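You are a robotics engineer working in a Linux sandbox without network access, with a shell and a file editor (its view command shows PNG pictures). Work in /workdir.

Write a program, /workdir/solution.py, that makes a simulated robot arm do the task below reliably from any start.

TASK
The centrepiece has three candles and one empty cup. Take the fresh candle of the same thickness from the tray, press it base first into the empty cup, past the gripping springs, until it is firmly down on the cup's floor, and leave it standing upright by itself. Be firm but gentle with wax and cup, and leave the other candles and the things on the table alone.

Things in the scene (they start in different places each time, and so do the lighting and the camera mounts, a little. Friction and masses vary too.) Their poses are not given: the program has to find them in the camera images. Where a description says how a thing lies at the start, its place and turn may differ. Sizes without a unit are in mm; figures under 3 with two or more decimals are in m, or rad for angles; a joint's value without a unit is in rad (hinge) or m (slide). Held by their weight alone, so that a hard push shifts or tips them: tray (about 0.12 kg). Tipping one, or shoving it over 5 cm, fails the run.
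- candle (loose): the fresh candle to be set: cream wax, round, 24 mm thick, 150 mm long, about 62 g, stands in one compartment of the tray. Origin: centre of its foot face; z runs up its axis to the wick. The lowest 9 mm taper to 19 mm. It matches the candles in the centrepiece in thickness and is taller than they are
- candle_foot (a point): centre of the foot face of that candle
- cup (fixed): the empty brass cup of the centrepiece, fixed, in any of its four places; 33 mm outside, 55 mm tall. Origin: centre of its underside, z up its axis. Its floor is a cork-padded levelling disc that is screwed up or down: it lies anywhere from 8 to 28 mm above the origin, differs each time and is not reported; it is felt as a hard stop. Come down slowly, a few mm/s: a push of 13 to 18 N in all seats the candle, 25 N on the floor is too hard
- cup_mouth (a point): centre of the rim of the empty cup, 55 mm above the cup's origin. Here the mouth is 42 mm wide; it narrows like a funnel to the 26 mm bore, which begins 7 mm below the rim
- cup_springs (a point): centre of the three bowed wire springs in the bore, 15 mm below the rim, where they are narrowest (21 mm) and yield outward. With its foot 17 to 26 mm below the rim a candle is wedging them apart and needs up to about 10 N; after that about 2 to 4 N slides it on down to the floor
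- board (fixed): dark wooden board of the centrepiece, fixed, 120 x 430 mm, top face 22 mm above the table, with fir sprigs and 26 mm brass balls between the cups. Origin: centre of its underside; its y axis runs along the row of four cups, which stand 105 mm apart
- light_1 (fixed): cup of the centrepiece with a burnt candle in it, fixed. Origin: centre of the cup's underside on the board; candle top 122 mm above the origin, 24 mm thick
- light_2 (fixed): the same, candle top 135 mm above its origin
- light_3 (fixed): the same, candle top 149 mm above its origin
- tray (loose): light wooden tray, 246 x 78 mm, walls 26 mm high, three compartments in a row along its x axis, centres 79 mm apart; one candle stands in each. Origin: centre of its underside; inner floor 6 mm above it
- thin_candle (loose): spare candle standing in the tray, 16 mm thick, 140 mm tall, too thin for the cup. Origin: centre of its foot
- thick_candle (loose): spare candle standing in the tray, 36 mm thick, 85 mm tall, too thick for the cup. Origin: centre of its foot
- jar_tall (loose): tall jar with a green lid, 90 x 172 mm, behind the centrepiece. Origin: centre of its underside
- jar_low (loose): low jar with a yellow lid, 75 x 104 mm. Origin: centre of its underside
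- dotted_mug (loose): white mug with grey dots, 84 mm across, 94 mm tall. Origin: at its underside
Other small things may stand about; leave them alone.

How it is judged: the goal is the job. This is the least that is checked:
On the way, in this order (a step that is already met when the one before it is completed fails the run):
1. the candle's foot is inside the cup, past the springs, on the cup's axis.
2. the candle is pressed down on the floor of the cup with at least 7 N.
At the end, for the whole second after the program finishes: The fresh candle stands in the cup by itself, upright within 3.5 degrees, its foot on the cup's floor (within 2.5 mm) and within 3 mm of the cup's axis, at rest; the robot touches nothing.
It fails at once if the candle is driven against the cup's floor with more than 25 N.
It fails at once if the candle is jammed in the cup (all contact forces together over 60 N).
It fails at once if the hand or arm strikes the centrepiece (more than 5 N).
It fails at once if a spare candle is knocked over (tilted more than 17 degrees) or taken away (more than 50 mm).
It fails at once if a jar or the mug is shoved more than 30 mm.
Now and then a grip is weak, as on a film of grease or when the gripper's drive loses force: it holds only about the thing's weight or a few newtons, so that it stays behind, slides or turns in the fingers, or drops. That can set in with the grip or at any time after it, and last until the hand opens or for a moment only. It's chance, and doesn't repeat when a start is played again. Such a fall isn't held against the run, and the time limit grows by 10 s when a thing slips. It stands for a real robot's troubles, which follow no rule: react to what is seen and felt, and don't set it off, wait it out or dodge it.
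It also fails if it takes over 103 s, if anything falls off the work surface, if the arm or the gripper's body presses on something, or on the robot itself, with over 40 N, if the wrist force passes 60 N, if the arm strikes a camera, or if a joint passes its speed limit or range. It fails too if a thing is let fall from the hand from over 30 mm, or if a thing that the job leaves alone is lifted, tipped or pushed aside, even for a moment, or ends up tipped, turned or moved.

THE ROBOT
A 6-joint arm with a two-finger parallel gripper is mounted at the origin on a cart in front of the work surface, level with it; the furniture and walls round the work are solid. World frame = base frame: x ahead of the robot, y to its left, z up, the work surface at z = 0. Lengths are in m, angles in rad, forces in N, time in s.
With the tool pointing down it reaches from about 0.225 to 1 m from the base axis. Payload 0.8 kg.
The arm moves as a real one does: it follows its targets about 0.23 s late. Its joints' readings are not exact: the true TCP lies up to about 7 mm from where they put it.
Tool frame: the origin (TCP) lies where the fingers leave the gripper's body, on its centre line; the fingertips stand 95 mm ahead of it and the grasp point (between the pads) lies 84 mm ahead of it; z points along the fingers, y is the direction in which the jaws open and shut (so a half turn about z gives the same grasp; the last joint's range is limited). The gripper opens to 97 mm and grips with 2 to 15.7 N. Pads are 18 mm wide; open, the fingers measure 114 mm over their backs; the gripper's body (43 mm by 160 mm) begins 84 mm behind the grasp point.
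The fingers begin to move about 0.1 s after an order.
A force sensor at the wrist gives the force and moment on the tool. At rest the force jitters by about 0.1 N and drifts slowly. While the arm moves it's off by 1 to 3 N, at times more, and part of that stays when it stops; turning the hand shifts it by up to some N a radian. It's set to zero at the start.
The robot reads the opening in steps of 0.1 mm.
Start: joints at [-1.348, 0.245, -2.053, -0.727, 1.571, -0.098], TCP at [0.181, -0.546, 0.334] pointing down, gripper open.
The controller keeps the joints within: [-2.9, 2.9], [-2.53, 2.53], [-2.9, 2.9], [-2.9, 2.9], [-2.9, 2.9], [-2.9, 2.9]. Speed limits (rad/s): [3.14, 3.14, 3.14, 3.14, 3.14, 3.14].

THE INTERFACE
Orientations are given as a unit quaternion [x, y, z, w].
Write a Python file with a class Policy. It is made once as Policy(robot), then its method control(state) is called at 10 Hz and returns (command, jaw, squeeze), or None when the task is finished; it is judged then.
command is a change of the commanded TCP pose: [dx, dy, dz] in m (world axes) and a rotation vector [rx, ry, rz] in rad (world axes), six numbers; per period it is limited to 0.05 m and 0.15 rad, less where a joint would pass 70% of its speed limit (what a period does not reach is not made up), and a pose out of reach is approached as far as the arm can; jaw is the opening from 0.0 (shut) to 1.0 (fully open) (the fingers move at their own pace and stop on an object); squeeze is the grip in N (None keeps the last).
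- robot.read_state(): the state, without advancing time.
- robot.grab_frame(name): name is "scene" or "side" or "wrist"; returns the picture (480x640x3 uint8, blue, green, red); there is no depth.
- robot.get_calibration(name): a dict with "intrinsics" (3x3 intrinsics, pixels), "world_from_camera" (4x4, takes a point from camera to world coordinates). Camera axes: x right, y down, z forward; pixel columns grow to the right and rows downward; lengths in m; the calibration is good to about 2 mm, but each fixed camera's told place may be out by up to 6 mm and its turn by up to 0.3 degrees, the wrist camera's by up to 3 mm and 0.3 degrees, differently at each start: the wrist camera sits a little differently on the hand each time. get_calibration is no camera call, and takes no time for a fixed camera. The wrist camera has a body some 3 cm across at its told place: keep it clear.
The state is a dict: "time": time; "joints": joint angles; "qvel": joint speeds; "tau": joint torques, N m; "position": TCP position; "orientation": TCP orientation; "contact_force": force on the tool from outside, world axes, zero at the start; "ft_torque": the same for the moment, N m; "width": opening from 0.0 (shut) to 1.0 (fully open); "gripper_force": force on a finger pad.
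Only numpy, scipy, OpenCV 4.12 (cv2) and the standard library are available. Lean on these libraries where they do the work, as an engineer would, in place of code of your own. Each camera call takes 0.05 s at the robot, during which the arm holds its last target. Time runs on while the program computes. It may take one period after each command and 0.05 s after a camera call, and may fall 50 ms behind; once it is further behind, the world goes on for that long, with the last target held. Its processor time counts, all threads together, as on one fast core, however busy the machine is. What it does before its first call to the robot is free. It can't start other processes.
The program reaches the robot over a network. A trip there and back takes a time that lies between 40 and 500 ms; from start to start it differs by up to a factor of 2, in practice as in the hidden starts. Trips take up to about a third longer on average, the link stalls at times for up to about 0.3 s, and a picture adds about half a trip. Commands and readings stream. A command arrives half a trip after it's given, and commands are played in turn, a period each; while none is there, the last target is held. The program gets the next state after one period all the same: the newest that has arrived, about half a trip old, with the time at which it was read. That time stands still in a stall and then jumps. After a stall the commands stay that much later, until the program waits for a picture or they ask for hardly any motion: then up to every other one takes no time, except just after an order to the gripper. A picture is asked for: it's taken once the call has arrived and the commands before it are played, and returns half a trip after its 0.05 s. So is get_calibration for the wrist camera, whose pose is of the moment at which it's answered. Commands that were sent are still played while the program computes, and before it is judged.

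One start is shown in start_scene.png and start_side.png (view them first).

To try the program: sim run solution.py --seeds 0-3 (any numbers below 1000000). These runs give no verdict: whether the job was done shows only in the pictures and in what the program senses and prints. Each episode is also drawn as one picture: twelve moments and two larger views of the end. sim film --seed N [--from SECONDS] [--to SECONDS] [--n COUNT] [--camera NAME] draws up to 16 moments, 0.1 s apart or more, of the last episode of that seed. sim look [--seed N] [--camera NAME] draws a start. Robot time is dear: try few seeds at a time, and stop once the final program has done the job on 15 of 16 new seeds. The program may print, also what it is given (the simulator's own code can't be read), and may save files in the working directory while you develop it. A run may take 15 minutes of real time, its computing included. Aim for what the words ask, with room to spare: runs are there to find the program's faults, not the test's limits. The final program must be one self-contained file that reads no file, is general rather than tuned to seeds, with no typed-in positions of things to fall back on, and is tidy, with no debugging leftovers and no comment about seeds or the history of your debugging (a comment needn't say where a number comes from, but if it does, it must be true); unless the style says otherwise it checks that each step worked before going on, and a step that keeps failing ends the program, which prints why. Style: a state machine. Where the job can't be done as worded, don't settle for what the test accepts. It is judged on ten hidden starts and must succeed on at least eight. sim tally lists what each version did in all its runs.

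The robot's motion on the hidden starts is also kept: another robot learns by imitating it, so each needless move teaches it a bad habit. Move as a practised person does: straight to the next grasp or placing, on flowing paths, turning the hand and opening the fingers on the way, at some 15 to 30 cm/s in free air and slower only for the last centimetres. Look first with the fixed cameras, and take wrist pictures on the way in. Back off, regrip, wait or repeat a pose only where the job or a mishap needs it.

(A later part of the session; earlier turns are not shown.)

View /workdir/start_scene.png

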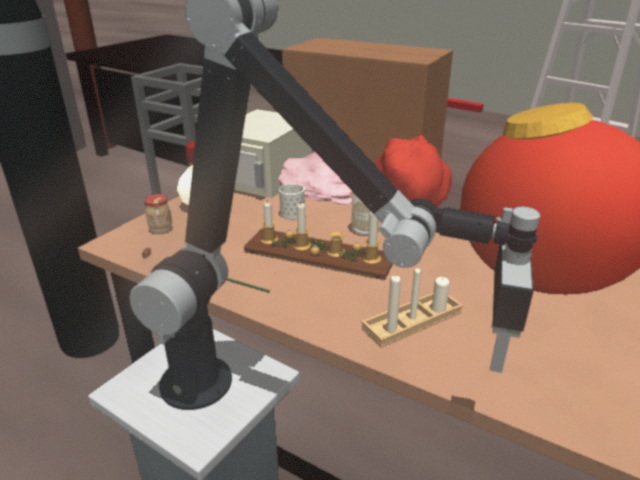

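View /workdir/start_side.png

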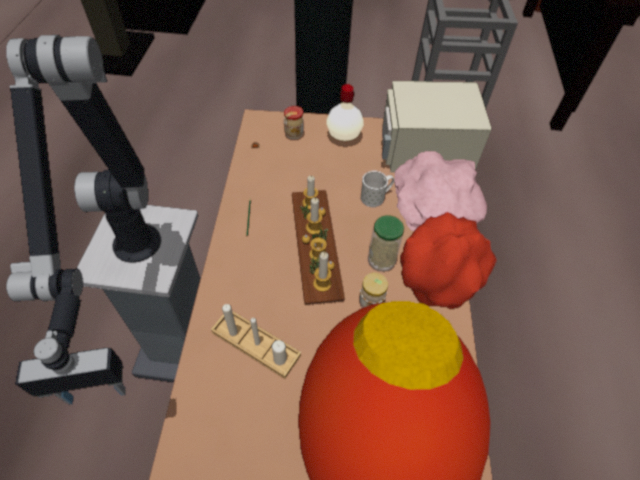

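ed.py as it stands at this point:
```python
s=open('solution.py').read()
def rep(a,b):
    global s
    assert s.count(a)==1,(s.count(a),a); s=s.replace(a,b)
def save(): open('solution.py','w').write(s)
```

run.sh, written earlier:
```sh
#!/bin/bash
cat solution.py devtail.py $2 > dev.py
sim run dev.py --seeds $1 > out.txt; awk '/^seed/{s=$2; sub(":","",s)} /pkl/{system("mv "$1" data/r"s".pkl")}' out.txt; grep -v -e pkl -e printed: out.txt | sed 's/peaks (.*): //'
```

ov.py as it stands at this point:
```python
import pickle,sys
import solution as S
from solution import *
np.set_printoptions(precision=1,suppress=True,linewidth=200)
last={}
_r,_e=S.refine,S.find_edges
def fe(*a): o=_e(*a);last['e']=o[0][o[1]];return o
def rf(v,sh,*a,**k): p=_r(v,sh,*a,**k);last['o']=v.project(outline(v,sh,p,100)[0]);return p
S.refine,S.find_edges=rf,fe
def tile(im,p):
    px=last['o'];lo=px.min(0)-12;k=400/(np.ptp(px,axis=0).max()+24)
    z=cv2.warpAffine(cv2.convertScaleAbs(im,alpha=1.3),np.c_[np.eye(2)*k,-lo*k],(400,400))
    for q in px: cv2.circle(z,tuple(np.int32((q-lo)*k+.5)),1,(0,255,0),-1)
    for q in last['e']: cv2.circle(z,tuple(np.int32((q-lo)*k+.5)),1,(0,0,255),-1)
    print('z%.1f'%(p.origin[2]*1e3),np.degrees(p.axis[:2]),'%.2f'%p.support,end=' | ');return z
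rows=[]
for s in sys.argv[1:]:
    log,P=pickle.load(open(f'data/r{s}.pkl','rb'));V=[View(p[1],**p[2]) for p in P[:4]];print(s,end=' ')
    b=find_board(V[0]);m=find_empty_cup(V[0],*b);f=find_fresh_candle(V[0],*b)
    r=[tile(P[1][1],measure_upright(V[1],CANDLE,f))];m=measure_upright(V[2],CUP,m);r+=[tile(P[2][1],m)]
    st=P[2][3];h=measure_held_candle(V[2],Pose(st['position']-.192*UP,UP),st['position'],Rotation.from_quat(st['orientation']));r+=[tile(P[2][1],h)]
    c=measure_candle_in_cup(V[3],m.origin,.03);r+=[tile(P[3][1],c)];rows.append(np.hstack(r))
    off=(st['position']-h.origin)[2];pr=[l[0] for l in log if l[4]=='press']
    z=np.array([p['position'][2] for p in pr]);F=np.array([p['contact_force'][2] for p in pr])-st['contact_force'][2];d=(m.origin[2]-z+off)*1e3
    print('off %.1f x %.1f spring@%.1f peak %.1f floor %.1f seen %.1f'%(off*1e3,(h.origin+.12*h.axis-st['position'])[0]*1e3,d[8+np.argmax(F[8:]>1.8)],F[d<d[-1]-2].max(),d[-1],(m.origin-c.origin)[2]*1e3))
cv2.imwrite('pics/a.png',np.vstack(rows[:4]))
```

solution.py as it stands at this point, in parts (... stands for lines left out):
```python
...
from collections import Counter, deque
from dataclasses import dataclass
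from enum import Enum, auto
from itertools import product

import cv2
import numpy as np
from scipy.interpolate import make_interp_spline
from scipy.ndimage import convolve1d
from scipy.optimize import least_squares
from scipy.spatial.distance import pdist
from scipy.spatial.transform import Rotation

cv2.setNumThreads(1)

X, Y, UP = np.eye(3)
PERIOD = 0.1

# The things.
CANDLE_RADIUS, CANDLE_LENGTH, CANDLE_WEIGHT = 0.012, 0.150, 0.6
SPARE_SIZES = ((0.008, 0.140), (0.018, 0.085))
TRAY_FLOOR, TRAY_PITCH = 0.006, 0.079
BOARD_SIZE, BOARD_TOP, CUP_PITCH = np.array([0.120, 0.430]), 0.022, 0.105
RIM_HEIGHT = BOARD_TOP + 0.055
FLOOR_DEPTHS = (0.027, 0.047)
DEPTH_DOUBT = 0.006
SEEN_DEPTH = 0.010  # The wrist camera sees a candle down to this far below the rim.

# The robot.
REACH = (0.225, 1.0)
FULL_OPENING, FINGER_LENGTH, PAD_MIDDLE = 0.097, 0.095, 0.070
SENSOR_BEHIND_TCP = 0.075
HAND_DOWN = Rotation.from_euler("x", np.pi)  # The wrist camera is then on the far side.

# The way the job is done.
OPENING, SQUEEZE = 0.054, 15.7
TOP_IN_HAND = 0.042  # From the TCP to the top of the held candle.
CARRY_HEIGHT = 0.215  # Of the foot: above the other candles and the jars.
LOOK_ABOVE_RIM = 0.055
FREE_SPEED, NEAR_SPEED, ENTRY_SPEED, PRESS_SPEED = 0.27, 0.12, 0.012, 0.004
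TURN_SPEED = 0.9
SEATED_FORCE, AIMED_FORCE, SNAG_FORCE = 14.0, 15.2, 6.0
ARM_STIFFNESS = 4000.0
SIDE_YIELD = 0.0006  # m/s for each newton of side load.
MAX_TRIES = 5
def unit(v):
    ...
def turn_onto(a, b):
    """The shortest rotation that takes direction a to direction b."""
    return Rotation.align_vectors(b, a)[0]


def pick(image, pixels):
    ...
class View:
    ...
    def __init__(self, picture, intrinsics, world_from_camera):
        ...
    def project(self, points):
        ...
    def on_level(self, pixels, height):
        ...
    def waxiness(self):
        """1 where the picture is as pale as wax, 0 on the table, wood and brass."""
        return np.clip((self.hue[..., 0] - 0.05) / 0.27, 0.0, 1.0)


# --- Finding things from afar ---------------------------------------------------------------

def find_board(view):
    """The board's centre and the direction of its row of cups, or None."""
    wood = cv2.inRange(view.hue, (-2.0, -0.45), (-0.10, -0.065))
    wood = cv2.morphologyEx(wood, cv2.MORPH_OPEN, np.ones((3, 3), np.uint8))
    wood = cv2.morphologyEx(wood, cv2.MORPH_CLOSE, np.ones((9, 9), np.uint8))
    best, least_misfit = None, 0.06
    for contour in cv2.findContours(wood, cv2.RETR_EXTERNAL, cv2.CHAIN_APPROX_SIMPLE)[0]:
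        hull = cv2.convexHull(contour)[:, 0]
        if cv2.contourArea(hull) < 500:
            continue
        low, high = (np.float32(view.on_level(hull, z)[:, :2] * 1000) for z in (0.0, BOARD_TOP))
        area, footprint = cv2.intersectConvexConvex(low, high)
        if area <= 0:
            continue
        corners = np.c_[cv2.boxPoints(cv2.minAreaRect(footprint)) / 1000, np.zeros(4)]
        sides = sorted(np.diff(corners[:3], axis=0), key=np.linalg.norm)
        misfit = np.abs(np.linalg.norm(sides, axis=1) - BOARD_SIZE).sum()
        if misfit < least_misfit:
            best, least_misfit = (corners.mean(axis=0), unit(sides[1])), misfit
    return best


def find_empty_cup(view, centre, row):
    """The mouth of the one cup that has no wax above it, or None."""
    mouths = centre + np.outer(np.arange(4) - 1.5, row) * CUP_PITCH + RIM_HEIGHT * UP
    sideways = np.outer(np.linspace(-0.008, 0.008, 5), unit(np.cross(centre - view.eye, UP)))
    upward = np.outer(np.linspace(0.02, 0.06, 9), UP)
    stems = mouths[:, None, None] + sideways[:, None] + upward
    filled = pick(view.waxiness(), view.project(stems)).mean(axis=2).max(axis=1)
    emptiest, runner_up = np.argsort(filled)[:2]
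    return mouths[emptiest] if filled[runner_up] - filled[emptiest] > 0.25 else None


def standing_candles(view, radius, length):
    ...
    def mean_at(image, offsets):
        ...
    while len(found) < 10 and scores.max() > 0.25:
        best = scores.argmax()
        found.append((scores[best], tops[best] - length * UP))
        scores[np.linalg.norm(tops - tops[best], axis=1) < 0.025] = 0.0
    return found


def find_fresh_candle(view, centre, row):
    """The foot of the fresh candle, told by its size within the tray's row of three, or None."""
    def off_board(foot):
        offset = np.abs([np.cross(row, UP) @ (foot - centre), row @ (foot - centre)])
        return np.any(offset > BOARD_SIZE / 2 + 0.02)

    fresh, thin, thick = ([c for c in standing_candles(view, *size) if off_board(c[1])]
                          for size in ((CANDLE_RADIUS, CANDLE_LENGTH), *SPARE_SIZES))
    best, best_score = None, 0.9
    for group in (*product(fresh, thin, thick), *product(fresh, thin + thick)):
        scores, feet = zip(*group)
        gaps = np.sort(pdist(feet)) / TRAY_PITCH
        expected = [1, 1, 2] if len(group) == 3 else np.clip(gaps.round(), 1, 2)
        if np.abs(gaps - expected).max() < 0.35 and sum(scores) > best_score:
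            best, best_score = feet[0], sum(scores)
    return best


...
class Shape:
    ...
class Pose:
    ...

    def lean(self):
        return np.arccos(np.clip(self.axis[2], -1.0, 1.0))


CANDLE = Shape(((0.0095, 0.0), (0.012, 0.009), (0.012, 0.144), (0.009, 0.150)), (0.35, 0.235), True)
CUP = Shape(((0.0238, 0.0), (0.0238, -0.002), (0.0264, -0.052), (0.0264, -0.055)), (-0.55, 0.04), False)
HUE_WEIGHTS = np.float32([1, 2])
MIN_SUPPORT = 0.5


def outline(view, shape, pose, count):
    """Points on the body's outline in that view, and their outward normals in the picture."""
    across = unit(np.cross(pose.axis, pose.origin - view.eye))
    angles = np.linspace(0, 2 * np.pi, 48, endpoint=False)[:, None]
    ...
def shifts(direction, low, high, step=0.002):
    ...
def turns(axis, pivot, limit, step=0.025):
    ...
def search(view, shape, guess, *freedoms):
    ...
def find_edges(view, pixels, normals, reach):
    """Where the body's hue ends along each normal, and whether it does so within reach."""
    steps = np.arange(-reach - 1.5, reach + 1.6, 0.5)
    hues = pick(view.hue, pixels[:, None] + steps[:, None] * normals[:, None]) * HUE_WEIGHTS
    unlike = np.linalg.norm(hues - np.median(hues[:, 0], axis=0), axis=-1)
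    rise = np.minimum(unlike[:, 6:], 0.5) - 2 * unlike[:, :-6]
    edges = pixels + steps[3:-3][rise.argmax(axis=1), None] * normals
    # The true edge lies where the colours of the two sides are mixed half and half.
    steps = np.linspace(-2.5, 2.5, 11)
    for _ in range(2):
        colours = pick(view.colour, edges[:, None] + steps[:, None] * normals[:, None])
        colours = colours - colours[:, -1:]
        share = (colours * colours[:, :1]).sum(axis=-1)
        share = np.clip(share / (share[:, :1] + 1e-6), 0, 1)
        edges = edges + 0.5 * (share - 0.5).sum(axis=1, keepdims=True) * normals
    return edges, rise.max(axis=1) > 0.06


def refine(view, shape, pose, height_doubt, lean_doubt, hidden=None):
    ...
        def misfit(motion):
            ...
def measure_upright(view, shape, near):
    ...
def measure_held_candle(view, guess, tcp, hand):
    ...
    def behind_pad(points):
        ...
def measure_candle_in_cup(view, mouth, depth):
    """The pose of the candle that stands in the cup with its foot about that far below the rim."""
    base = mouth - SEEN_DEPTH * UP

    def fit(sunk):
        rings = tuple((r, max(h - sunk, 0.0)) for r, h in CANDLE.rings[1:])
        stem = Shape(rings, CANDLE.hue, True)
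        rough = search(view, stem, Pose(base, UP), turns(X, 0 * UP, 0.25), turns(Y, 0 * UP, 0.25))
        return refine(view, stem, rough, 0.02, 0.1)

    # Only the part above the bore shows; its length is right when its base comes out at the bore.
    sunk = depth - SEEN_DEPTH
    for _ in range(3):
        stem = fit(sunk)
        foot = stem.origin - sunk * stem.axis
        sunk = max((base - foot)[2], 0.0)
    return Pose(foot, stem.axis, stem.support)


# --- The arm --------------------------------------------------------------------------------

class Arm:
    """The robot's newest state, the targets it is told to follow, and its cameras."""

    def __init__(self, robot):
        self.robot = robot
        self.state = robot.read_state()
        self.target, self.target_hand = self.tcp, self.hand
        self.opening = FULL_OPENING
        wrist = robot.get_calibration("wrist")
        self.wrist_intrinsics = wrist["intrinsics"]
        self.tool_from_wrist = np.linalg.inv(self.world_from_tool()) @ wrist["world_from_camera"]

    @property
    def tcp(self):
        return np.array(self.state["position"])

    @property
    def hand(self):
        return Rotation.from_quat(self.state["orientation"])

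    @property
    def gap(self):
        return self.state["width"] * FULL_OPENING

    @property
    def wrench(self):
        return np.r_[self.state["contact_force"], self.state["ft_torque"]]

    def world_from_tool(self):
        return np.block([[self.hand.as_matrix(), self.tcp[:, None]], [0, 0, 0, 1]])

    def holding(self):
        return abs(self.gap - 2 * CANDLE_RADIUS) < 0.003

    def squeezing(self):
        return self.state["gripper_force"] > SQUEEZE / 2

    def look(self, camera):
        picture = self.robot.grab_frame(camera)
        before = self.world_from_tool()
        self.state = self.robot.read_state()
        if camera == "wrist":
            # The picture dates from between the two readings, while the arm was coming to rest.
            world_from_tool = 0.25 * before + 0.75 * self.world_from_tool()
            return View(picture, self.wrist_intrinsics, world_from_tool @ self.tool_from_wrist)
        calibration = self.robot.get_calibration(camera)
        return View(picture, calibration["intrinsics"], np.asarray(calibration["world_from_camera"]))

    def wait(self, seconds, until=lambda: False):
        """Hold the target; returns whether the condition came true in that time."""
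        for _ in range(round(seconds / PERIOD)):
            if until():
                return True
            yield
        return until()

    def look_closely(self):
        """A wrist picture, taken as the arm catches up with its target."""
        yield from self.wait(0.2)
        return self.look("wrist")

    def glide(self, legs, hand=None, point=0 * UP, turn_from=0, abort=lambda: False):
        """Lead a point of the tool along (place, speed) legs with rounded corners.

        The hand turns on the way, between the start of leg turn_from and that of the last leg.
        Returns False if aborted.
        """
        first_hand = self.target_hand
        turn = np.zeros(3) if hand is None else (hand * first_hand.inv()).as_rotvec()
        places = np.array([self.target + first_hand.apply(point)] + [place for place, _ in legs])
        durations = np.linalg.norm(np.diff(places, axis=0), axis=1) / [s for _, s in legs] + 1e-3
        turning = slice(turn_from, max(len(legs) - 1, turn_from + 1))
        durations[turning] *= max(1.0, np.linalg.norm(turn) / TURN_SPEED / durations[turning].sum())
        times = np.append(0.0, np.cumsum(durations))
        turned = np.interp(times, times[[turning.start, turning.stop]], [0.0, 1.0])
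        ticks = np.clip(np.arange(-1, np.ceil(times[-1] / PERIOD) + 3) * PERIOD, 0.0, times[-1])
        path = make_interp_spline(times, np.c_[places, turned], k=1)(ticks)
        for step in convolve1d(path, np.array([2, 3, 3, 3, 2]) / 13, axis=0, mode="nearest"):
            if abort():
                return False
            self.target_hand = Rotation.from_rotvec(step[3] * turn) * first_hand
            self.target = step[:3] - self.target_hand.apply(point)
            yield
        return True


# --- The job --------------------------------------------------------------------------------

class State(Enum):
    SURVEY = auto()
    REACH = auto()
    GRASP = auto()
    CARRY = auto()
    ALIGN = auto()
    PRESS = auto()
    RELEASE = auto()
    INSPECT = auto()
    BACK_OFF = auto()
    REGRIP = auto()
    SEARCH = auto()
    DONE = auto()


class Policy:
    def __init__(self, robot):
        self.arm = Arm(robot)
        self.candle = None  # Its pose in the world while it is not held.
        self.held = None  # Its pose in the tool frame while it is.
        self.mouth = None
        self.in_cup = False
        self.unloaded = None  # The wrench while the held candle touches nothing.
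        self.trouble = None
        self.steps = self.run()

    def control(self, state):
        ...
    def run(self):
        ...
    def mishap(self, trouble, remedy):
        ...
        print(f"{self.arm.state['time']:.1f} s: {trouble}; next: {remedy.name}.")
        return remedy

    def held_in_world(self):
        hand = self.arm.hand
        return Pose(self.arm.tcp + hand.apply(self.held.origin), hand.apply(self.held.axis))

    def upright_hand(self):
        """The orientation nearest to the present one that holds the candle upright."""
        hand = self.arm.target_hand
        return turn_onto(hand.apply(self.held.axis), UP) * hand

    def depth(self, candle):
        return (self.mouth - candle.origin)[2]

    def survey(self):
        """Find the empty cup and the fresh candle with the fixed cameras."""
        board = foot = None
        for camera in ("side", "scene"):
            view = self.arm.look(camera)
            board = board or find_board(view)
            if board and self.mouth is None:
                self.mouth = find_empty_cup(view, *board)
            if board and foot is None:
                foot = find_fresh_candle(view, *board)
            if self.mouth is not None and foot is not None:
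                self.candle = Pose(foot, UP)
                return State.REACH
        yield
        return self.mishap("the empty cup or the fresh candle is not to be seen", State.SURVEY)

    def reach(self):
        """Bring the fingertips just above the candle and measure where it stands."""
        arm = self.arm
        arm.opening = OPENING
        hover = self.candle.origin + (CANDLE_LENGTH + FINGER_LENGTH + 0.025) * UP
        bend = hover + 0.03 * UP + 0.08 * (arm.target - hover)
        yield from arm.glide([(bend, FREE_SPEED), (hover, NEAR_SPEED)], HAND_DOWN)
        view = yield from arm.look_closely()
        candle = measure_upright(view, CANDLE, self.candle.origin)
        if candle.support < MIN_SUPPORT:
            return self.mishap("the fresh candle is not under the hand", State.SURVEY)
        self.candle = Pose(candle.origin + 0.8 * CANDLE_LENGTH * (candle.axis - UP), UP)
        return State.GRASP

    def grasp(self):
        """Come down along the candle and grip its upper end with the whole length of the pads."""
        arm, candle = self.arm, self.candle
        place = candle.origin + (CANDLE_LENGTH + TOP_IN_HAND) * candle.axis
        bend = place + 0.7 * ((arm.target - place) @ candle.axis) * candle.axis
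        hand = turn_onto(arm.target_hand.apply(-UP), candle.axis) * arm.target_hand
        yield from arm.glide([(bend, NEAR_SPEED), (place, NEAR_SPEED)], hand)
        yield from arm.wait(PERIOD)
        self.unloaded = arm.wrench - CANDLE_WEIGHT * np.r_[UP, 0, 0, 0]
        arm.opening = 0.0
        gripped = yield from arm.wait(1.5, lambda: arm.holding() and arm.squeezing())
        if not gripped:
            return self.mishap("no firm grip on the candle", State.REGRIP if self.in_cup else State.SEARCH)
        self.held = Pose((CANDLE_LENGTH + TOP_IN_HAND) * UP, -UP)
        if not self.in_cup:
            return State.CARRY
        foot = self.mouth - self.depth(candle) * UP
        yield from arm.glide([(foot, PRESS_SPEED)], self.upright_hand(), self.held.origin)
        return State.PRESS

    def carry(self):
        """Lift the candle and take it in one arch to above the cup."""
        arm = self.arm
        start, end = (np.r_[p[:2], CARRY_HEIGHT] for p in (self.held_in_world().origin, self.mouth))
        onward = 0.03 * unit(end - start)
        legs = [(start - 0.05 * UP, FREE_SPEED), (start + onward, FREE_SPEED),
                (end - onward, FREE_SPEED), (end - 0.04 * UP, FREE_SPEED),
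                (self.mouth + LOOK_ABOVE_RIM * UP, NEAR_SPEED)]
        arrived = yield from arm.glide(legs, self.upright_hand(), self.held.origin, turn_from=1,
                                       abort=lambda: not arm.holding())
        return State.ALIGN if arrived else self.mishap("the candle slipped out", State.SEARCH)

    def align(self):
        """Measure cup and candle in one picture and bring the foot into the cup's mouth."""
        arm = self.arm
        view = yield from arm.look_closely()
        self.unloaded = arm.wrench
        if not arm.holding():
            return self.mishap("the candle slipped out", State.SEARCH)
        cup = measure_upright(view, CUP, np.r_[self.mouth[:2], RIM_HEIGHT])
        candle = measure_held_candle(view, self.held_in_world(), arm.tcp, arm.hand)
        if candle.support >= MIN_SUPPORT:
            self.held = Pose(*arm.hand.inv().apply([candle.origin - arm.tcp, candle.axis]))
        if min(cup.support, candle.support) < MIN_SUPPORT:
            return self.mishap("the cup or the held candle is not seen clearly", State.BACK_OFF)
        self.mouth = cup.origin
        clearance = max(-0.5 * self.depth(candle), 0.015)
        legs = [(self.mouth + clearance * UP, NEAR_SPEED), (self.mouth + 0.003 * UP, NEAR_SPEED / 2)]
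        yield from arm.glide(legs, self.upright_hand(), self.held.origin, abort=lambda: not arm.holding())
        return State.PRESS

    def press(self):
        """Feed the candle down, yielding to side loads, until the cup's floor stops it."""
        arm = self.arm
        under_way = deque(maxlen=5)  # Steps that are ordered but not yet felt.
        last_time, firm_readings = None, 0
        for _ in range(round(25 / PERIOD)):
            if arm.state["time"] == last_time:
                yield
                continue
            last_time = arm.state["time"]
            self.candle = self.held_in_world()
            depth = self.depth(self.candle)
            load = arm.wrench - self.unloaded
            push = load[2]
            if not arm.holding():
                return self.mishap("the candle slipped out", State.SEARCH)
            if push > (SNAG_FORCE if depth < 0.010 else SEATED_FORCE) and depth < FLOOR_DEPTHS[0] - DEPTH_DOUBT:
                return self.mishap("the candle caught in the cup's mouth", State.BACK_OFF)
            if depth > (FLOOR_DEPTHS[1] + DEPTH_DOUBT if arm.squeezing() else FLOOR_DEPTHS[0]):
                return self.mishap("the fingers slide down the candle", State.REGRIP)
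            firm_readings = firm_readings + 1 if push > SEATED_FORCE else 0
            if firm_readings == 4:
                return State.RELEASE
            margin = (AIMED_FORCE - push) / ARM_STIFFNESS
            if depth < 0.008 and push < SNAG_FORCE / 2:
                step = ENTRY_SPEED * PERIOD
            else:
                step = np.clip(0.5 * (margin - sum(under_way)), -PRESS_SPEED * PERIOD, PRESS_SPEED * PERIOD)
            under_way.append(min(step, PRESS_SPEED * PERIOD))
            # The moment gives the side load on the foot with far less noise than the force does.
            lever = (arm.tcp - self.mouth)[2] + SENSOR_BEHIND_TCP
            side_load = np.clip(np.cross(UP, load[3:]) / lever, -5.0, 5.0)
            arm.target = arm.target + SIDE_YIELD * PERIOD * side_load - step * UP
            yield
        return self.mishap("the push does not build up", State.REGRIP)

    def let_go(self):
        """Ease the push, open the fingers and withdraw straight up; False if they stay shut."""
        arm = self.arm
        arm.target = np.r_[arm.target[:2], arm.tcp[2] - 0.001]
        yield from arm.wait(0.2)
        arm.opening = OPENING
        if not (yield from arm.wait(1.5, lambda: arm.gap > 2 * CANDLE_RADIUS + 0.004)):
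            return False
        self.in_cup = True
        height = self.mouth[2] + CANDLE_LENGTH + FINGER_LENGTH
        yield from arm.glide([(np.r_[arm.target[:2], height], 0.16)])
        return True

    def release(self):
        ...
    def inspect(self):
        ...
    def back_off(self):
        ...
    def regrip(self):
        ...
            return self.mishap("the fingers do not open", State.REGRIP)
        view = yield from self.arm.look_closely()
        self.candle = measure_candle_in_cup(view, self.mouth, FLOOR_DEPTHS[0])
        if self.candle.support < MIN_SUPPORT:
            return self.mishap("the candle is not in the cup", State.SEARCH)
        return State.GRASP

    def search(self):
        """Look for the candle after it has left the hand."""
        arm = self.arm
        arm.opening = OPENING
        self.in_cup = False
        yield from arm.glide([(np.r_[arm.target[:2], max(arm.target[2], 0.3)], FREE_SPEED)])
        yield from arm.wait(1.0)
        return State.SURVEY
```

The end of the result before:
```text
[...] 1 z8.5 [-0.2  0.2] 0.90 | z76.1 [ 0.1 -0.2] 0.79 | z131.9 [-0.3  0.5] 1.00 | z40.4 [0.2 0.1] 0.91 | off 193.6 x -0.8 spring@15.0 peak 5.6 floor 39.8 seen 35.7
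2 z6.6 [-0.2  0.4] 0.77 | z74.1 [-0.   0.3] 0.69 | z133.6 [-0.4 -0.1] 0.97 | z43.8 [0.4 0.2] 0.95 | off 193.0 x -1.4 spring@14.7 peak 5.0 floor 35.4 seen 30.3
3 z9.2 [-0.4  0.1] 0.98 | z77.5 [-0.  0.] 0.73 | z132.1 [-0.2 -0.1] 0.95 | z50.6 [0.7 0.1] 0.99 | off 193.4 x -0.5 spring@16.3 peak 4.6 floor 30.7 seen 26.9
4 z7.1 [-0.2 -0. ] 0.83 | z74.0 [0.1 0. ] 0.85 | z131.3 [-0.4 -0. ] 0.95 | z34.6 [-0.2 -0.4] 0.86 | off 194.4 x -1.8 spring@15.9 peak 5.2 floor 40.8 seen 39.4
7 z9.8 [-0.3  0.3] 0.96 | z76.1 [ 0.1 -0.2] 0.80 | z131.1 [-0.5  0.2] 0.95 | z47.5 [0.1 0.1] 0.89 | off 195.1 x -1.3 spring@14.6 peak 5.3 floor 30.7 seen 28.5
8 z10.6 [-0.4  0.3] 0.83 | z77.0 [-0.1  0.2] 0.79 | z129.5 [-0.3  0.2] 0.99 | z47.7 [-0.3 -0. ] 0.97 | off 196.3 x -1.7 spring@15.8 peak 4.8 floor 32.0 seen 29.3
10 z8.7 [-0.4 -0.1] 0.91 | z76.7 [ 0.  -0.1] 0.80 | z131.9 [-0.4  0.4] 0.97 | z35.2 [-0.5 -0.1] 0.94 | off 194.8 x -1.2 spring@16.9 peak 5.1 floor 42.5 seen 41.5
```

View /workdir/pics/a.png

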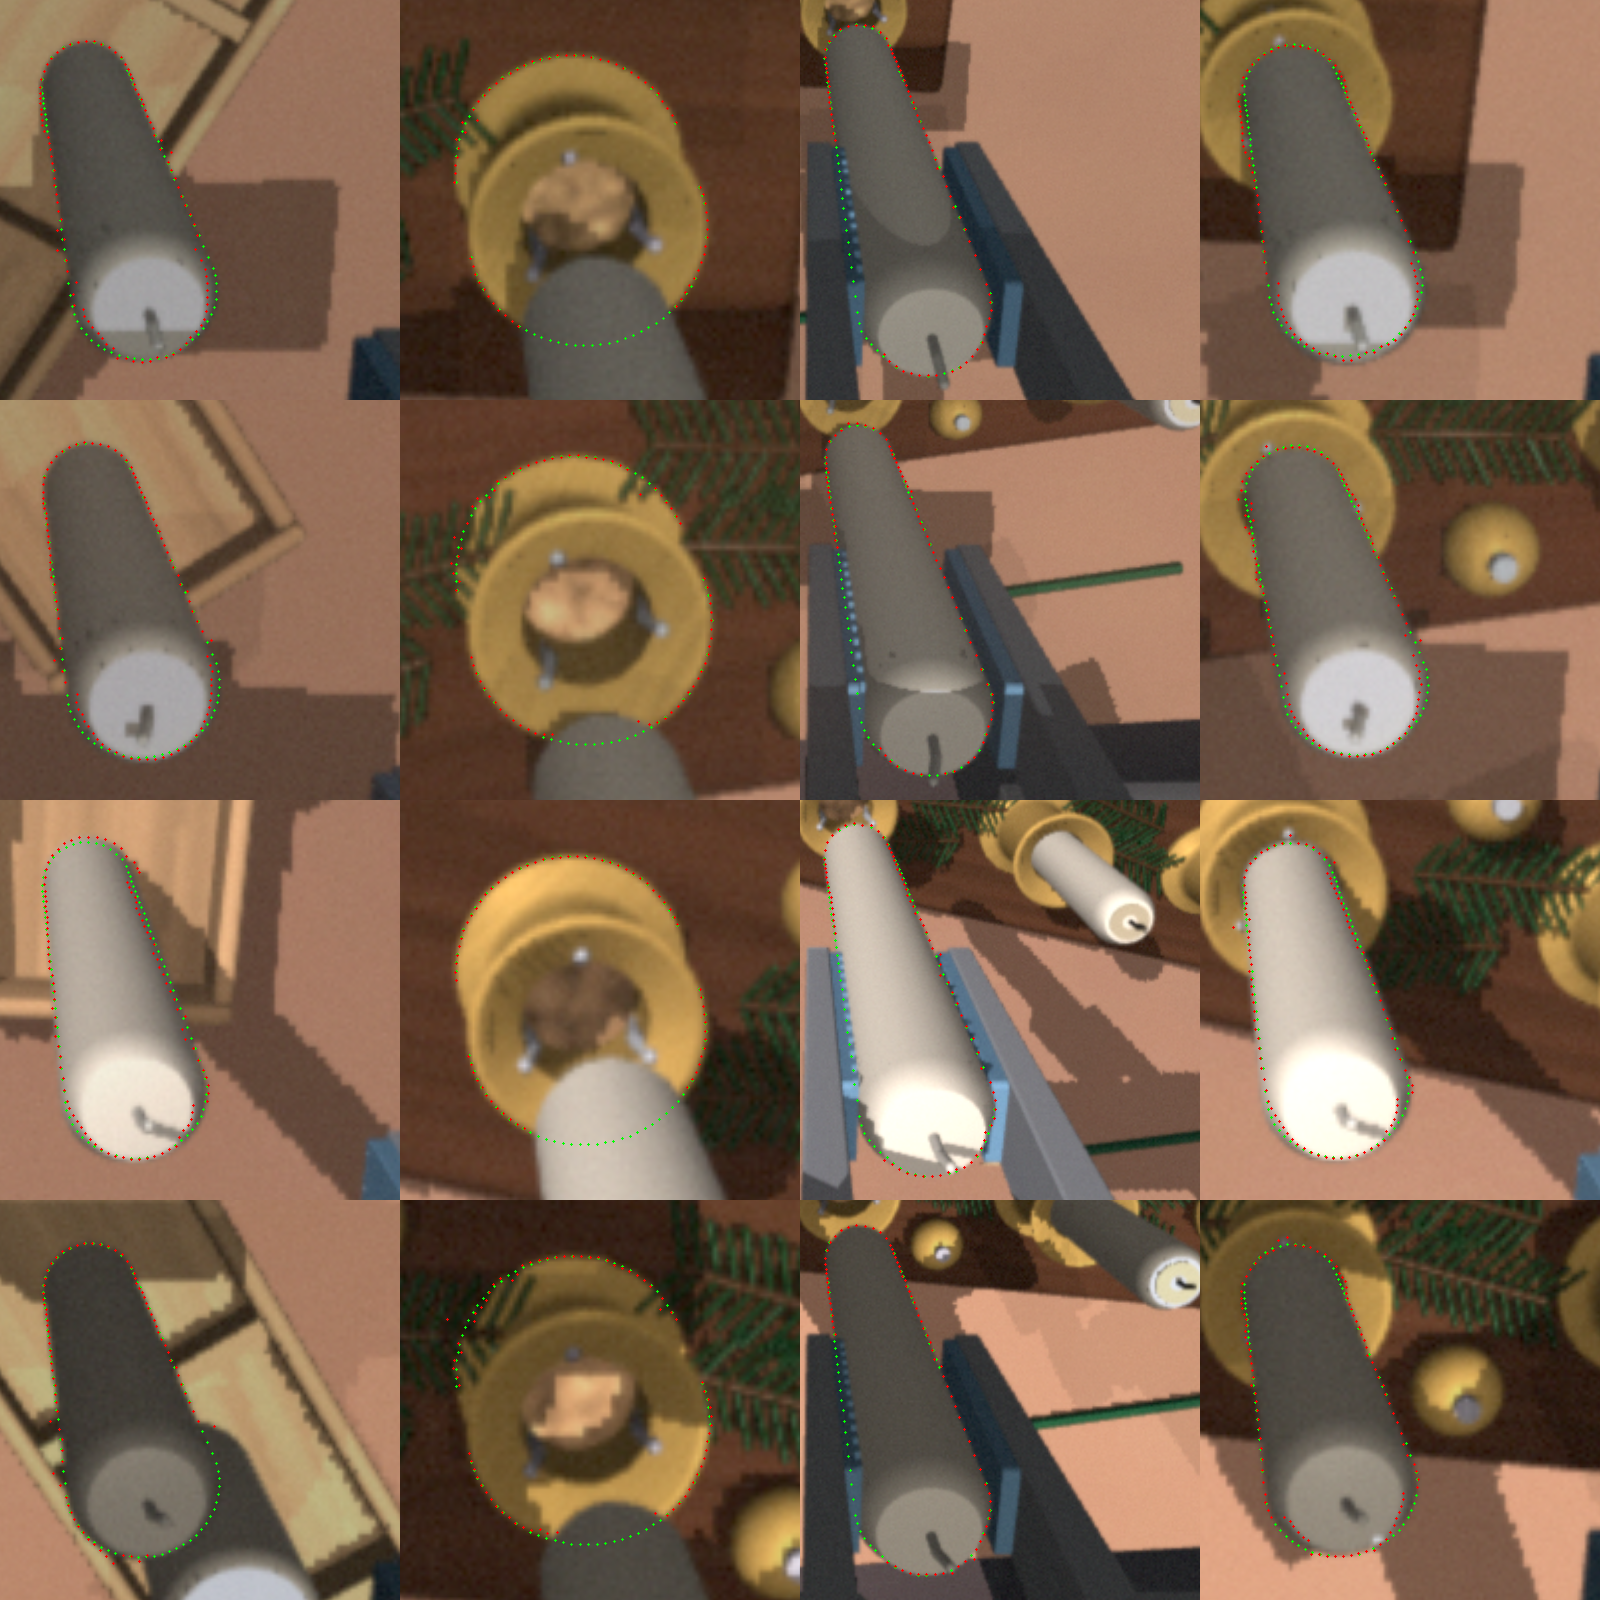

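```bash
cd /workdir; cat > e2.py <<'E'
import ed
from ed import rep
rep("""    # The true edge lies where the colours of the two sides are mixed half and half.
""","""    # The true edge lies where the colours of the two sides are mixed half and half.
    # Changes in the body's own brightness count for little.
""")
rep("""        colours = colours - colours[:, -1:]
""","""        own = unit(colours[:, :1])
        colours = colours - 0.85 * own * (colours * own).sum(axis=-1, keepdims=True)
        colours = colours - colours[:, -1:]
""")
ed.save()
E
python3 e2.py; python3 ov.py 6 9 11 5 0 1 2 3 4 7 8 10
```

```text
6 z9.7 [-0.4  0.1] 1.00 | z78.1 [0.  0.1] 0.72 | z132.9 [-0.4 -0.2] 0.95 | z53.7 [1.3 0.1] 0.94 | off 192.9 x -2.1 spring@15.8 peak 4.4 floor 26.8 seen 24.4
9 z8.6 [-0.5  0.3] 1.00 | z78.3 [ 0.1 -0.1] 0.72 | z130.9 [-1.  -0.5] 0.95 | z39.3 [-0.6 -0.8] 0.95 | off 194.7 x -2.2 spring@17.4 peak 4.9 floor 40.1 seen 39.0
11 z7.5 [-0.4  0.4] 1.00 | z74.3 [0.  0.1] 0.75 | z138.4 [-0.3 -0.3] 0.99 | z50.5 [0.1 0.4] 0.95 | off 188.1 x 1.3 spring@13.3 peak 5.4 floor 25.4 seen 23.8
5 z7.8 [-0.4  0.2] 0.78 | z76.2 [-0. -0.] 0.72 | z131.1 [-0.3  0. ] 0.94 | z47.2 [ 0.5 -0.2] 0.96 | off 194.7 x -1.3 spring@17.0 peak 4.8 floor 31.7 seen 29.0
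0 z9.6 [-0.4 -0.1] 0.82 | z77.1 [ 0.  -0.1] 0.65 | z132.4 [-0.4 -0.5] 0.97 | z43.0 [ 0.2 -0.2] 0.95 | off 193.6 x -1.1 spring@15.1 peak 5.3 floor 37.8 seen 34.1
1 z8.7 [-0.2  0.2] 1.00 | z76.3 [ 0.1 -0.2] 0.77 | z132.1 [-0.2  0.5] 0.99 | z39.6 [0.1 0.1] 0.94 | off 193.5 x -0.7 spring@15.1 peak 5.6 floor 39.9 seen 36.7
2 z7.4 [-0.4  0.3] 0.83 | z74.7 [-0.   0.3] 0.68 | z134.0 [-0.3 -0.1] 0.99 | z44.1 [0.5 0.2] 0.93 | off 192.6 x -1.0 spring@14.7 peak 5.0 floor 35.4 seen 30.6
3 z8.8 [-0.4  0.1] 0.99 | z78.5 [-0.1  0. ] 0.76 | z132.4 [-0.2 -0.1] 0.96 | z50.8 [0.5 0. ] 0.95 | off 193.1 x -0.3 spring@17.0 peak 4.6 floor 31.4 seen 27.7
4 z6.7 [-0.4  0. ] 0.92 | z75.2 [0. 0.] 0.82 | z131.2 [-0.5 -0.1] 0.92 | z35.1 [-0.4 -0.4] 0.99 | off 194.5 x -1.9 spring@17.3 peak 5.2 floor 42.2 seen 40.2
7 z8.5 [-0.3  0.3] 0.99 | z78.0 [ 0.  -0.1] 0.78 | z131.5 [-0.3  0.2] 0.96 | z48.0 [0.  0.1] 0.97 | off 194.7 x -0.9 spring@16.1 peak 5.3 floor 32.2 seen 30.0
8 z9.0 [-0.4  0.3] 0.96 | z77.7 [-0.1  0.2] 0.79 | z129.6 [-0.3  0.2] 1.00 | z47.1 [-0.4 -0.1] 0.94 | off 196.2 x -1.6 spring@16.4 peak 4.8 floor 32.6 seen 30.5
10 z7.8 [-0.5 -0.1] 0.93 | z77.0 [-0.  -0.1] 0.80 | z132.9 [-0.2  0.5] 0.99 | z37.6 [-0.3 -0.1] 0.97 | off 193.8 x -0.4 spring@16.2 peak 5.1 floor 41.8 seen 39.4
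```

```bash
cd /workdir; cat > e3.py <<'E'
import ed
from ed import rep
rep("DEPTH_DOUBT = 0.006\n","SEATED_DEPTHS = (0.019, 0.052)  # The floor's depths, widened by the error of measurement.\n")
rep("depth < FLOOR_DEPTHS[0] - DEPTH_DOUBT","depth < SEATED_DEPTHS[0]")
rep("FLOOR_DEPTHS[1] + DEPTH_DOUBT","SEATED_DEPTHS[1]")
rep("CARRY_HEIGHT = 0.215","CROSS_GRIP = np.array([0.128, 0.0, 0.087])  # The foot in the tool frame, picked up lying.\nCARRY_HEIGHT = 0.215")
rep('''def find_empty_cup(view, centre, row):
    """The mouth of the one cup that has no wax above it, or None."""
    mouths = centre + np.outer(np.arange(4) - 1.5, row) * CUP_PITCH + RIM_HEIGHT * UP
''','''def cup_mouths(centre, row):
    return centre + np.outer(np.arange(4) - 1.5, row) * CUP_PITCH + RIM_HEIGHT * UP


def find_empty_cup(view, centre, row):
    """The mouth of the one cup that has no wax above it, or None."""
    mouths = cup_mouths(centre, row)
''')
rep('''def find_fresh_candle(view, centre, row):
    """The foot of the fresh candle, told by its size within the tray's row of three, or None."""
''','''def find_tray_candles(view, centre, row):
    """The feet of the candles in the tray, the fresh one first, or None. One spare may be hidden."""
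''')
rep("""        if np.abs(gaps - expected).max() < 0.35 and sum(scores) > best_score:
            best, best_score = feet[0], sum(scores)
    return best
""","""        sure = len(group) == 3 or min(scores) > 0.75 * max(scores)
        if sure and np.abs(gaps - expected).max() < 0.35 and sum(scores) > best_score:
            best, best_score = feet, sum(scores)
    return best


def find_fallen_candle(view, earlier):
    \"\"\"Middle and direction of a candle that lies where the earlier view had none, or None.\"\"\"
    new_wax = np.uint8((view.waxiness() > 0.5) & (earlier.waxiness() < 0.5))
    new_wax = cv2.morphologyEx(new_wax, cv2.MORPH_OPEN, np.ones((3, 3), np.uint8))
    new_wax = cv2.morphologyEx(new_wax, cv2.MORPH_CLOSE, np.ones((15, 15), np.uint8))
    best, least_misfit = None, 0.08
    for contour in cv2.findContours(new_wax, cv2.RETR_EXTERNAL, cv2.CHAIN_APPROX_SIMPLE)[0]:
        points = np.float32(view.on_level(contour[:, 0], CANDLE_RADIUS)[:, :2] * 1000)
        middle, sides = enclosing_box(points)
        misfit = np.abs(np.linalg.norm(sides, axis=1) - [2 * CANDLE_RADIUS, CANDLE_LENGTH]) @ [3, 1]
        if misfit < least_misfit and REACH[0] < np.linalg.norm(middle) < REACH[1]:
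            best, least_misfit = (middle + CANDLE_RADIUS * UP, unit(sides[1])), misfit
    return best


def find_free_place(view):
    \"\"\"The place on the table with most room for a candle and, beyond it, the level hand; or None.\"\"\"
    taken = np.uint8(np.linalg.norm(view.hue * HUE_WEIGHTS, axis=-1) > 0.13)
    taken = cv2.morphologyEx(taken, cv2.MORPH_OPEN, np.ones((3, 3), np.uint8))
    room = cv2.distanceTransform(1 - taken, cv2.DIST_L2, 3)
    bearings = np.linspace(-1.15, 1.15, 47)
    outward = np.c_[np.cos(bearings), np.sin(bearings), 0 * bearings]
    distances = np.arange(0.45, 0.66, 0.025)[:, None] + np.linspace(0.0, 0.25, 6)
    strips = (outward[:, None, None] * distances[..., None]).reshape(-1, 6, 3)
    metres_per_pixel = (strips - view.eye) @ view.axes[:, 2] / view.intrinsics[0, 0]
    rooms = (pick(room, view.project(strips)) * metres_per_pixel).min(axis=1)
    return strips[rooms.argmax(), 0] if rooms.max() > 0.05 else None
""")
rep("""        corners = np.c_[cv2.boxPoints(cv2.minAreaRect(footprint)) / 1000, np.zeros(4)]
        sides = sorted(np.diff(corners[:3], axis=0), key=np.linalg.norm)
""","""        centre, sides = enclosing_box(footprint)
""")
rep("(corners.mean(axis=0), unit(sides[1]))","(centre, unit(sides[1]))")
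rep('''def find_board(view):''','''def enclosing_box(millimetres):
    """Centre and sides, the shorter first, of the least rectangle round points on the table."""
    corners = np.c_[cv2.boxPoints(cv2.minAreaRect(millimetres)) / 1000, np.zeros(4)]
    return corners.mean(axis=0), sorted(np.diff(corners[:3], axis=0), key=np.linalg.norm)


def find_board(view):''')
rep("HUE_WEIGHTS = np.float32([1, 2])\n","")
rep("PERIOD = 0.1\n","PERIOD = 0.1\nHUE_WEIGHTS = np.float32([1, 2])\n")
rep('''# --- The arm ---''','''def measure_fallen_candle(view, middle, direction):
    """The pose of the candle that lies near there. The wick tells its top from its foot."""
    across, half = np.cross(UP, direction), CANDLE_LENGTH / 2
    poses = []
    for height in (0.0, 0.02, 0.04):
        guess = Pose(middle + height * UP - half * direction, direction)
        rough = search(view, CANDLE, guess, shifts(direction, -0.039, 0.039, 0.003),
                       shifts(across, -0.03, 0.03, 0.003), turns(UP, half * direction, 0.12, 0.04))
        poses.append(refine(view, CANDLE, rough, 0.02, 0.1))
    pose = max(poses, key=lambda p: p.support)
    beyond = np.outer(np.linspace(0.004, 0.008, 5), pose.axis)
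    sideways = np.outer(np.linspace(-0.004, 0.004, 9), across)
    top = pose.origin + CANDLE_LENGTH * pose.axis
    at_top, at_foot = (pick(view.hue[..., 0], view.project(end[:, None] + sideways)).std(axis=1).mean()
                       for end in (top + beyond, pose.origin - beyond))
    return pose if at_top > at_foot else Pose(top, -pose.axis, pose.support)


# --- The arm ---''')
rep("    SEARCH = auto()\n","    SEARCH = auto()\n    PICK_UP = auto()\n    STAND_UP = auto()\n")
rep("""        self.mouth = None
""","""        self.fallen = None  # Its middle and direction after a fall.
        self.mouth = None
        self.overview = None  # The side camera's view before anything was moved.
        self.tall_things = None  # Where the cups and the spare candles stand.
""")
i=ed.s.index("        board = foot = None");j=ed.s.index("        yield\n        return self.mishap(\"the empty cup or")
ed.s=ed.s[:i]+'''        board = feet = None
        for camera in ("side", "scene"):
            view = self.arm.look(camera)
            self.overview = self.overview or view
            board = board or find_board(view)
            if board and self.mouth is None:
                self.mouth = find_empty_cup(view, *board)
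            if board and not feet:
                feet = find_tray_candles(view, *board)
            if feet and self.mouth is not None:
                self.candle = Pose(feet[0], UP)
                self.tall_things = np.r_[cup_mouths(*board), feet[1:]]
                return State.REACH
'''+ed.s[j:]
rep('''    def survey(self):''','''    def room_at(self, *points):
        """The least level distance from the points to a cup or a spare candle."""
        return cdist(np.array(points)[:, :2], self.tall_things[:, :2]).min()

    def survey(self):''')
rep("import pdist","import cdist, pdist")
rep('is not under the hand", State.SURVEY','is not under the hand", State.SEARCH')
rep("""        arm.opening = 0.0
        gripped = yield from arm.wait(1.5, lambda: arm.holding() and arm.squeezing())
        if not gripped:
""","""        if not (yield from arm.grip()):
""")
rep('''    def look_closely(self):''','''    def grip(self):
        """Shut the fingers; returns whether they hold something as thick as the candle, firmly."""
        self.opening = 0.0
        return (yield from self.wait(1.5, lambda: self.holding() and self.squeezing()))

    def open(self):
        """Open the fingers; returns whether they have come free of the candle."""
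        self.opening = OPENING
        return (yield from self.wait(1.5, lambda: self.gap > 2 * CANDLE_RADIUS + 0.004))

    def look_closely(self):''')
rep("""        arm.opening = OPENING
        if not (yield from arm.wait(1.5, lambda: arm.gap > 2 * CANDLE_RADIUS + 0.004)):
""","""        if not (yield from arm.open()):
""")
rep("""        if not arm.holding():
            return self.mishap("the candle slipped out", State.SEARCH)
        cup""","""        if not arm.holding():
            return self.mishap("the candle slipped out over the cup", State.REGRIP)
        cup""")
rep("""                return self.mishap("the candle slipped out", State.SEARCH)
""","""                return self.mishap("the candle slipped out over the cup", State.REGRIP)
""")
i=ed.s.index("    def search(self)")
ed.s=ed.s[:i]+'''    def search(self):
        """Look for the candle that is not in the hand: it may stand or it may have fallen."""
        arm = self.arm
        self.in_cup = False
        yield from arm.open()
        clear = max(arm.target[2], CARRY_HEIGHT + FINGER_LENGTH)
        yield from arm.glide([(np.r_[arm.target[:2], clear], FREE_SPEED)])
        self.fallen = None
        for _ in range(6):
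            view = arm.look("side")
            for score, foot in standing_candles(view, CANDLE_RADIUS, CANDLE_LENGTH):
                stayed = np.linalg.norm(foot - self.candle.origin) < 0.03
                if score > (0.4 if stayed else 0.7) and self.room_at(foot) > (0.03 if stayed else 0.07):
                    self.candle = Pose(foot, UP)
                    return State.REACH
            earlier, self.fallen = self.fallen, find_fallen_candle(view, self.overview)
            if earlier and self.fallen and np.linalg.norm(earlier[0] - self.fallen[0]) < 0.003:
                return State.PICK_UP
            yield from arm.wait(0.3)
        return self.mishap("the candle is not to be seen at rest anywhere", State.SEARCH)

    def pick_up(self):
        """Grip the fallen candle crosswise near its top, with the wrist camera over its foot."""
        arm = self.arm

        def hand_over(place, footward):
            """Turn there by way of the outward heading, the middle of the last joint's range."""
            outward = unit(place * [1, 1, 0])
            twist = np.arctan2(np.cross(outward, footward)[2], outward @ footward)
            start = arm.target
            yaw = arm.target_hand.as_euler("ZYX")[0]
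            bearing = np.arctan2(start[1], start[0])
            yaw = np.unwrap([bearing, yaw])[1]
            turn = np.arctan2(outward[1], outward[0]) + np.clip(twist, *TWIST_RANGE) - yaw
            yield from arm.glide([(place, FREE_SPEED)], turn * UP)

        middle, direction = self.fallen
        direction = direction * np.sign(direction @ middle)
        height = CARRY_HEIGHT + FINGER_LENGTH
        yield from hand_over(np.r_[(middle - 0.06 * direction)[:2], height], direction)
        view = yield from arm.look_closely()
        candle = measure_fallen_candle(view, middle, direction)
        if candle.support < MIN_SUPPORT:
            return self.mishap("the fallen candle is not seen clearly", State.SEARCH)
        spot = candle.origin + CROSS_GRIP[0] * candle.axis
        across = unit(np.cross(UP, candle.axis))
        if self.room_at(*(spot + np.outer(np.linspace(-0.06, 0.06, 5), across))) < 0.045:
            return self.mishap("the fallen candle lies too close to other things", State.SEARCH)
        yield from hand_over(np.r_[spot[:2], height], -candle.axis)
        free = arm.wrench
        place = spot + CROSS_GRIP[2] * UP
        arrived = yield from arm.glide([(place + 0.03 * UP, NEAR_SPEED), (place, NEAR_SPEED / 4)],
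                                       abort=lambda: (arm.wrench - free)[2] > SNAG_FORCE)
        if not arrived:
            arm.target = arm.tcp
            return self.mishap("something is in the way of the hand", State.SEARCH)
        yield from arm.wait(0.2)
        if not (yield from arm.grip()):
            return self.mishap("no firm grip on the fallen candle", State.SEARCH)
        axis = unit(arm.hand.inv().apply(candle.axis) * [1, 0, 1])
        self.held = Pose(CROSS_GRIP[2] * UP - CROSS_GRIP[0] * axis, axis)
        yield from arm.glide([(np.r_[spot[:2], height], FREE_SPEED)])
        place = find_free_place(self.overview)
        if place is None:
            return self.mishap("there is no room to stand the candle up", State.DONE)
        self.candle = Pose(place, UP)
        yield from hand_over(place + height * UP, place)
        return State.STAND_UP if arm.holding() else self.mishap("the candle slipped out", State.SEARCH)

    def stand_up(self):
        """Tip the hand level, stand the candle on the table and withdraw, to take it from above."""
        arm, place = self.arm, self.candle.origin
        legs = [(place + 0.08 * UP, NEAR_SPEED), (place + 0.012 * UP, NEAR_SPEED)]
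        yield from arm.glide(legs, self.righting_turn(), self.held.origin)
        yield from arm.wait(0.7)
        free = arm.wrench
        no_table = yield from arm.glide([(place - 0.015 * UP, PRESS_SPEED)], point=self.held.origin,
                                        abort=lambda: (arm.wrench - free)[2] > 2.0)
        if no_table:
            return self.mishap("the candle did not meet the table", State.SEARCH)
        arm.target = np.r_[arm.target[:2], arm.tcp[2] - 0.001]
        yield from arm.wait(0.4)
        yield from arm.open()
        yield from arm.glide([(arm.target + 0.16 * UP, FREE_SPEED)])
        return State.REACH
'''
# glide takes the turn as a rotation vector
rep("def glide(self, legs, hand=None, point","def glide(self, legs, turn=0 * UP, point")
rep("        turn = np.zeros(3) if hand is None else (hand * first_hand.inv()).as_rotvec()\n","")
rep("""        The hand turns on the way, between the start of leg turn_from and that of the last leg.
        Returns False if aborted.""","""        The hand makes the turn (a rotation vector) on the way, from leg turn_from until
        the last leg. Returns False if aborted.""")
rep('''"""The shortest rotation that takes direction a to direction b."""
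    return Rotation.align_vectors(b, a)[0]''','''"""The shortest turn, as a rotation vector, that takes direction a to direction b."""
    return Rotation.align_vectors(b, a)[0].as_rotvec()''')
rep('''    def upright_hand(self):
        """The orientation nearest to the present one that holds the candle upright."""
        hand = self.arm.target_hand
        return turn_onto(hand.apply(self.held.axis), UP) * hand''','''    def righting_turn(self):
        """The turn of the hand that brings the held candle upright."""
        return turn_onto(self.arm.target_hand.apply(self.held.axis), UP)''')
ed.s=ed.s.replace("self.upright_hand()","self.righting_turn()")
rep("        yield from arm.glide([(bend, FREE_SPEED), (hover, NEAR_SPEED)], HAND_DOWN)","        turn = (HAND_DOWN * arm.target_hand.inv()).as_rotvec()\n        yield from arm.glide([(bend, FREE_SPEED), (hover, NEAR_SPEED)], turn)")
rep("hand = turn_onto(arm.target_hand.apply(-UP), candle.axis) * arm.target_hand","turn = turn_onto(arm.target_hand.apply(-UP), candle.axis)")
rep("(place, NEAR_SPEED)], hand)","(place, NEAR_SPEED)], turn)")
rep("SENSOR_BEHIND_TCP = 0.075\n","SENSOR_BEHIND_TCP = 0.075\nTWIST_RANGE = (-2.88, 2.62)  # Of the hand pointing down, from the outward heading.\n")
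ed.save()
E
python3 e3.py; sed -i 's/f=find_fresh_candle(V\[0\],\*b)/f=find_tray_candles(V[0],*b)[0]/' ov.py
mk(){ cat > $1 <<E
def _fault(s,o):
    first=sum(x.startswith(s.tag) for x in s.seq)==1
    if first and ($2): return $3
    return o
Policy.fault=_fault
E
}
mk f_press.py "s.tag=='press'" "o[0],o[1],2.0"
mk f_grease.py "s.tag=='press'" "o[0],o[1],2.0"; echo "Arm.squeezing=lambda s: s.state['gripper_force']>1" >> f_grease.py
mk f_stay.py "s.tag=='carry' and s.k<9" "o[0],0.026/0.097,2.0"
mk f_drop.py "s.tag=='carry' and 10<s.k<14" "o[0],0.026/0.097,2.0"
for t in "12 f_grease.py" "13 f_stay.py" "17-18 f_drop.py"; do ./run.sh $t; done
```

```text
seed 12: ran (32.98 s)
  {'wrist_N': 17.37, 'joint_speed': 0.21}
      measure_upright ('[ 569.4 -148.5   10.3]', '[-0.4  0. ]', '0.95') cpu 0.024
      measure_upright ('[441.8 109.3  77.5]', '[-0.  -0.1]', '0.84') cpu 0.019
      measure_held_candle ('[431.4 107.3 132.3]', '[-0.4 -0. ]', '0.94') cpu 0.012
    21.7 s: the fingers slide down the candle; next: REGRIP.
      measure_candle_in_cup ('[441.4 109.   42. ]', '[0.2 0.1]', '0.96') cpu 0.043
      felt depth 34.6 load [-1.8  0.  15.1 -0.2  0.4  0. ] xy off [ 2.9 -0.1]
      measure_candle_in_cup ('[441.8 109.1  41.5]', '[-0.4 -0. ]', '0.96') cpu 0.039
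    The candle stands 36 mm deep in the cup, 0.4 degrees from upright.
    survey@0.1 reach@0.3 grasp@3.7 carry@5.5 align@8.1 press@9.7 regrip@21.7 grasp@24.0 press@26.5 release@28.6 inspect@30.4
      min grip 2.0
seed 12 drawn, picture: /workdir/pics/film_35_12.png
1 run
seed 13: ran (27.67 s)
  {'wrist_N': 18.15, 'joint_speed': 0.18}
      measure_upright ('[663.4 -83.9  10.8]', '[-0.6  0.2]', '1.00') cpu 0.020
    6.6 s: the candle slipped out; next: SEARCH.
      measure_upright ('[662.8 -85.5  10.6]', '[-0.6  0.2]', '1.00') cpu 0.019
      measure_upright ('[531.8 320.2  78.4]', '[-0.  -0.1]', '0.81') cpu 0.018
      measure_held_candle ('[525.2 320.7 133.4]', '[-0.4 -0.4]', '0.95') cpu 0.019
      felt depth 27.6 load [-1.1 -1.5 15.2 -0.5  0.3  0. ] xy off [2.1 1.7]
      measure_candle_in_cup ('[531.8 320.4  53.3]', '[-0.5  0.1]', '0.97') cpu 0.040
    The candle stands 25 mm deep in the cup, 0.5 degrees from upright.
    survey@0.0 reach@0.2 grasp@3.8 carry@5.5 search@6.6 reach@7.9 grasp@9.5 carry@11.2 align@14.4 press@15.8 release@24.1 inspect@25.6
      min grip 0.0
seed 13 drawn, picture: /workdir/pics/film_36_13.png
1 run
seed 17: ran (53.79 s, 0.17 s of it while the program computed)
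  {'wrist_N': 16.71, 'joint_speed': 0.4}
      measure_upright ('[ 517.8 -248.2    9.1]', '[-0.2  0.4]', '0.83') cpu 0.019
    6.5 s: the candle slipped out; next: SEARCH.
      measure_fallen_candle ('[ 510.7 -155.4    9.1]', '[-3.7 57.1]', '0.99') cpu 0.138
      measure_upright ('[ 383.1 -532.7   -2.3]', '[-0.2  0.2]', '1.00') cpu 0.022
      measure_upright ('[538.5 194.6  78.9]', '[ 0. -0.]', '0.86') cpu 0.019
      measure_held_candle ('[530.6 184.5 139. ]', '[-0.6  0.1]', '0.95') cpu 0.012
      felt depth 45.6 load [-1.3 -1.1 15.3 -0.4  0.5  0. ] xy off [1.7 0.3]
      measure_candle_in_cup ('[538.6 194.3  33.5]', '[-0.6  0.2]', '0.96') cpu 0.049
    The candle stands 45 mm deep in the cup, 0.7 degrees from upright.
    survey@0.1 reach@0.2 grasp@3.1 carry@4.8 search@6.5 pick_up@8.3 stand_up@18.7 reach@27.6 grasp@30.7 carry@32.4 align@36.7 press@38.3 release@49.9 inspect@51.6
      min grip 0.0
seed 18: ran (51.68 s, 0.12 s of it while the program computed)
  {'wrist_N': 16.89, 'joint_speed': 0.4}
      measure_upright ('[ 402.7 -379.3   10. ]', '[-0.4  0.3]', '0.98') cpu 0.024
    6.5 s: the candle slipped out; next: SEARCH.
      measure_fallen_candle ('[ 429.7 -296.7   18.1]', '[17.7 54.5]', '0.99') cpu 0.132
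      measure_upright ('[ 385.6 -487.9    2.2]', '[-0.2 -0.3]', '1.00') cpu 0.020
      measure_upright ('[559.9 119.3  79.5]', '[ 0.  -0.1]', '0.76') cpu 0.016
      measure_held_candle ('[557.5 124.1 136.2]', '[-0.5  0. ]', '0.96') cpu 0.016
      felt depth 40.6 load [-1.8 -1.  15.5 -0.3  0.4 -0. ] xy off [ 3.1 -0.2]
      measure_candle_in_cup ('[559.4 118.8  50.2]', '[0.3 0.4]', '0.98') cpu 0.046
    The candle stands 29 mm deep in the cup, 0.5 degrees from upright.
    survey@0.1 reach@0.3 grasp@3.0 carry@4.8 search@6.5 pick_up@8.3 stand_up@18.5 reach@26.5 grasp@29.6 carry@31.3 align@35.3 press@36.9 release@47.7 inspect@49.4
      min grip 0.0
seed 17 drawn, picture: /workdir/pics/film_38_17.png
seed 18 drawn, picture: /workdir/pics/film_38_18.png
2 run
```

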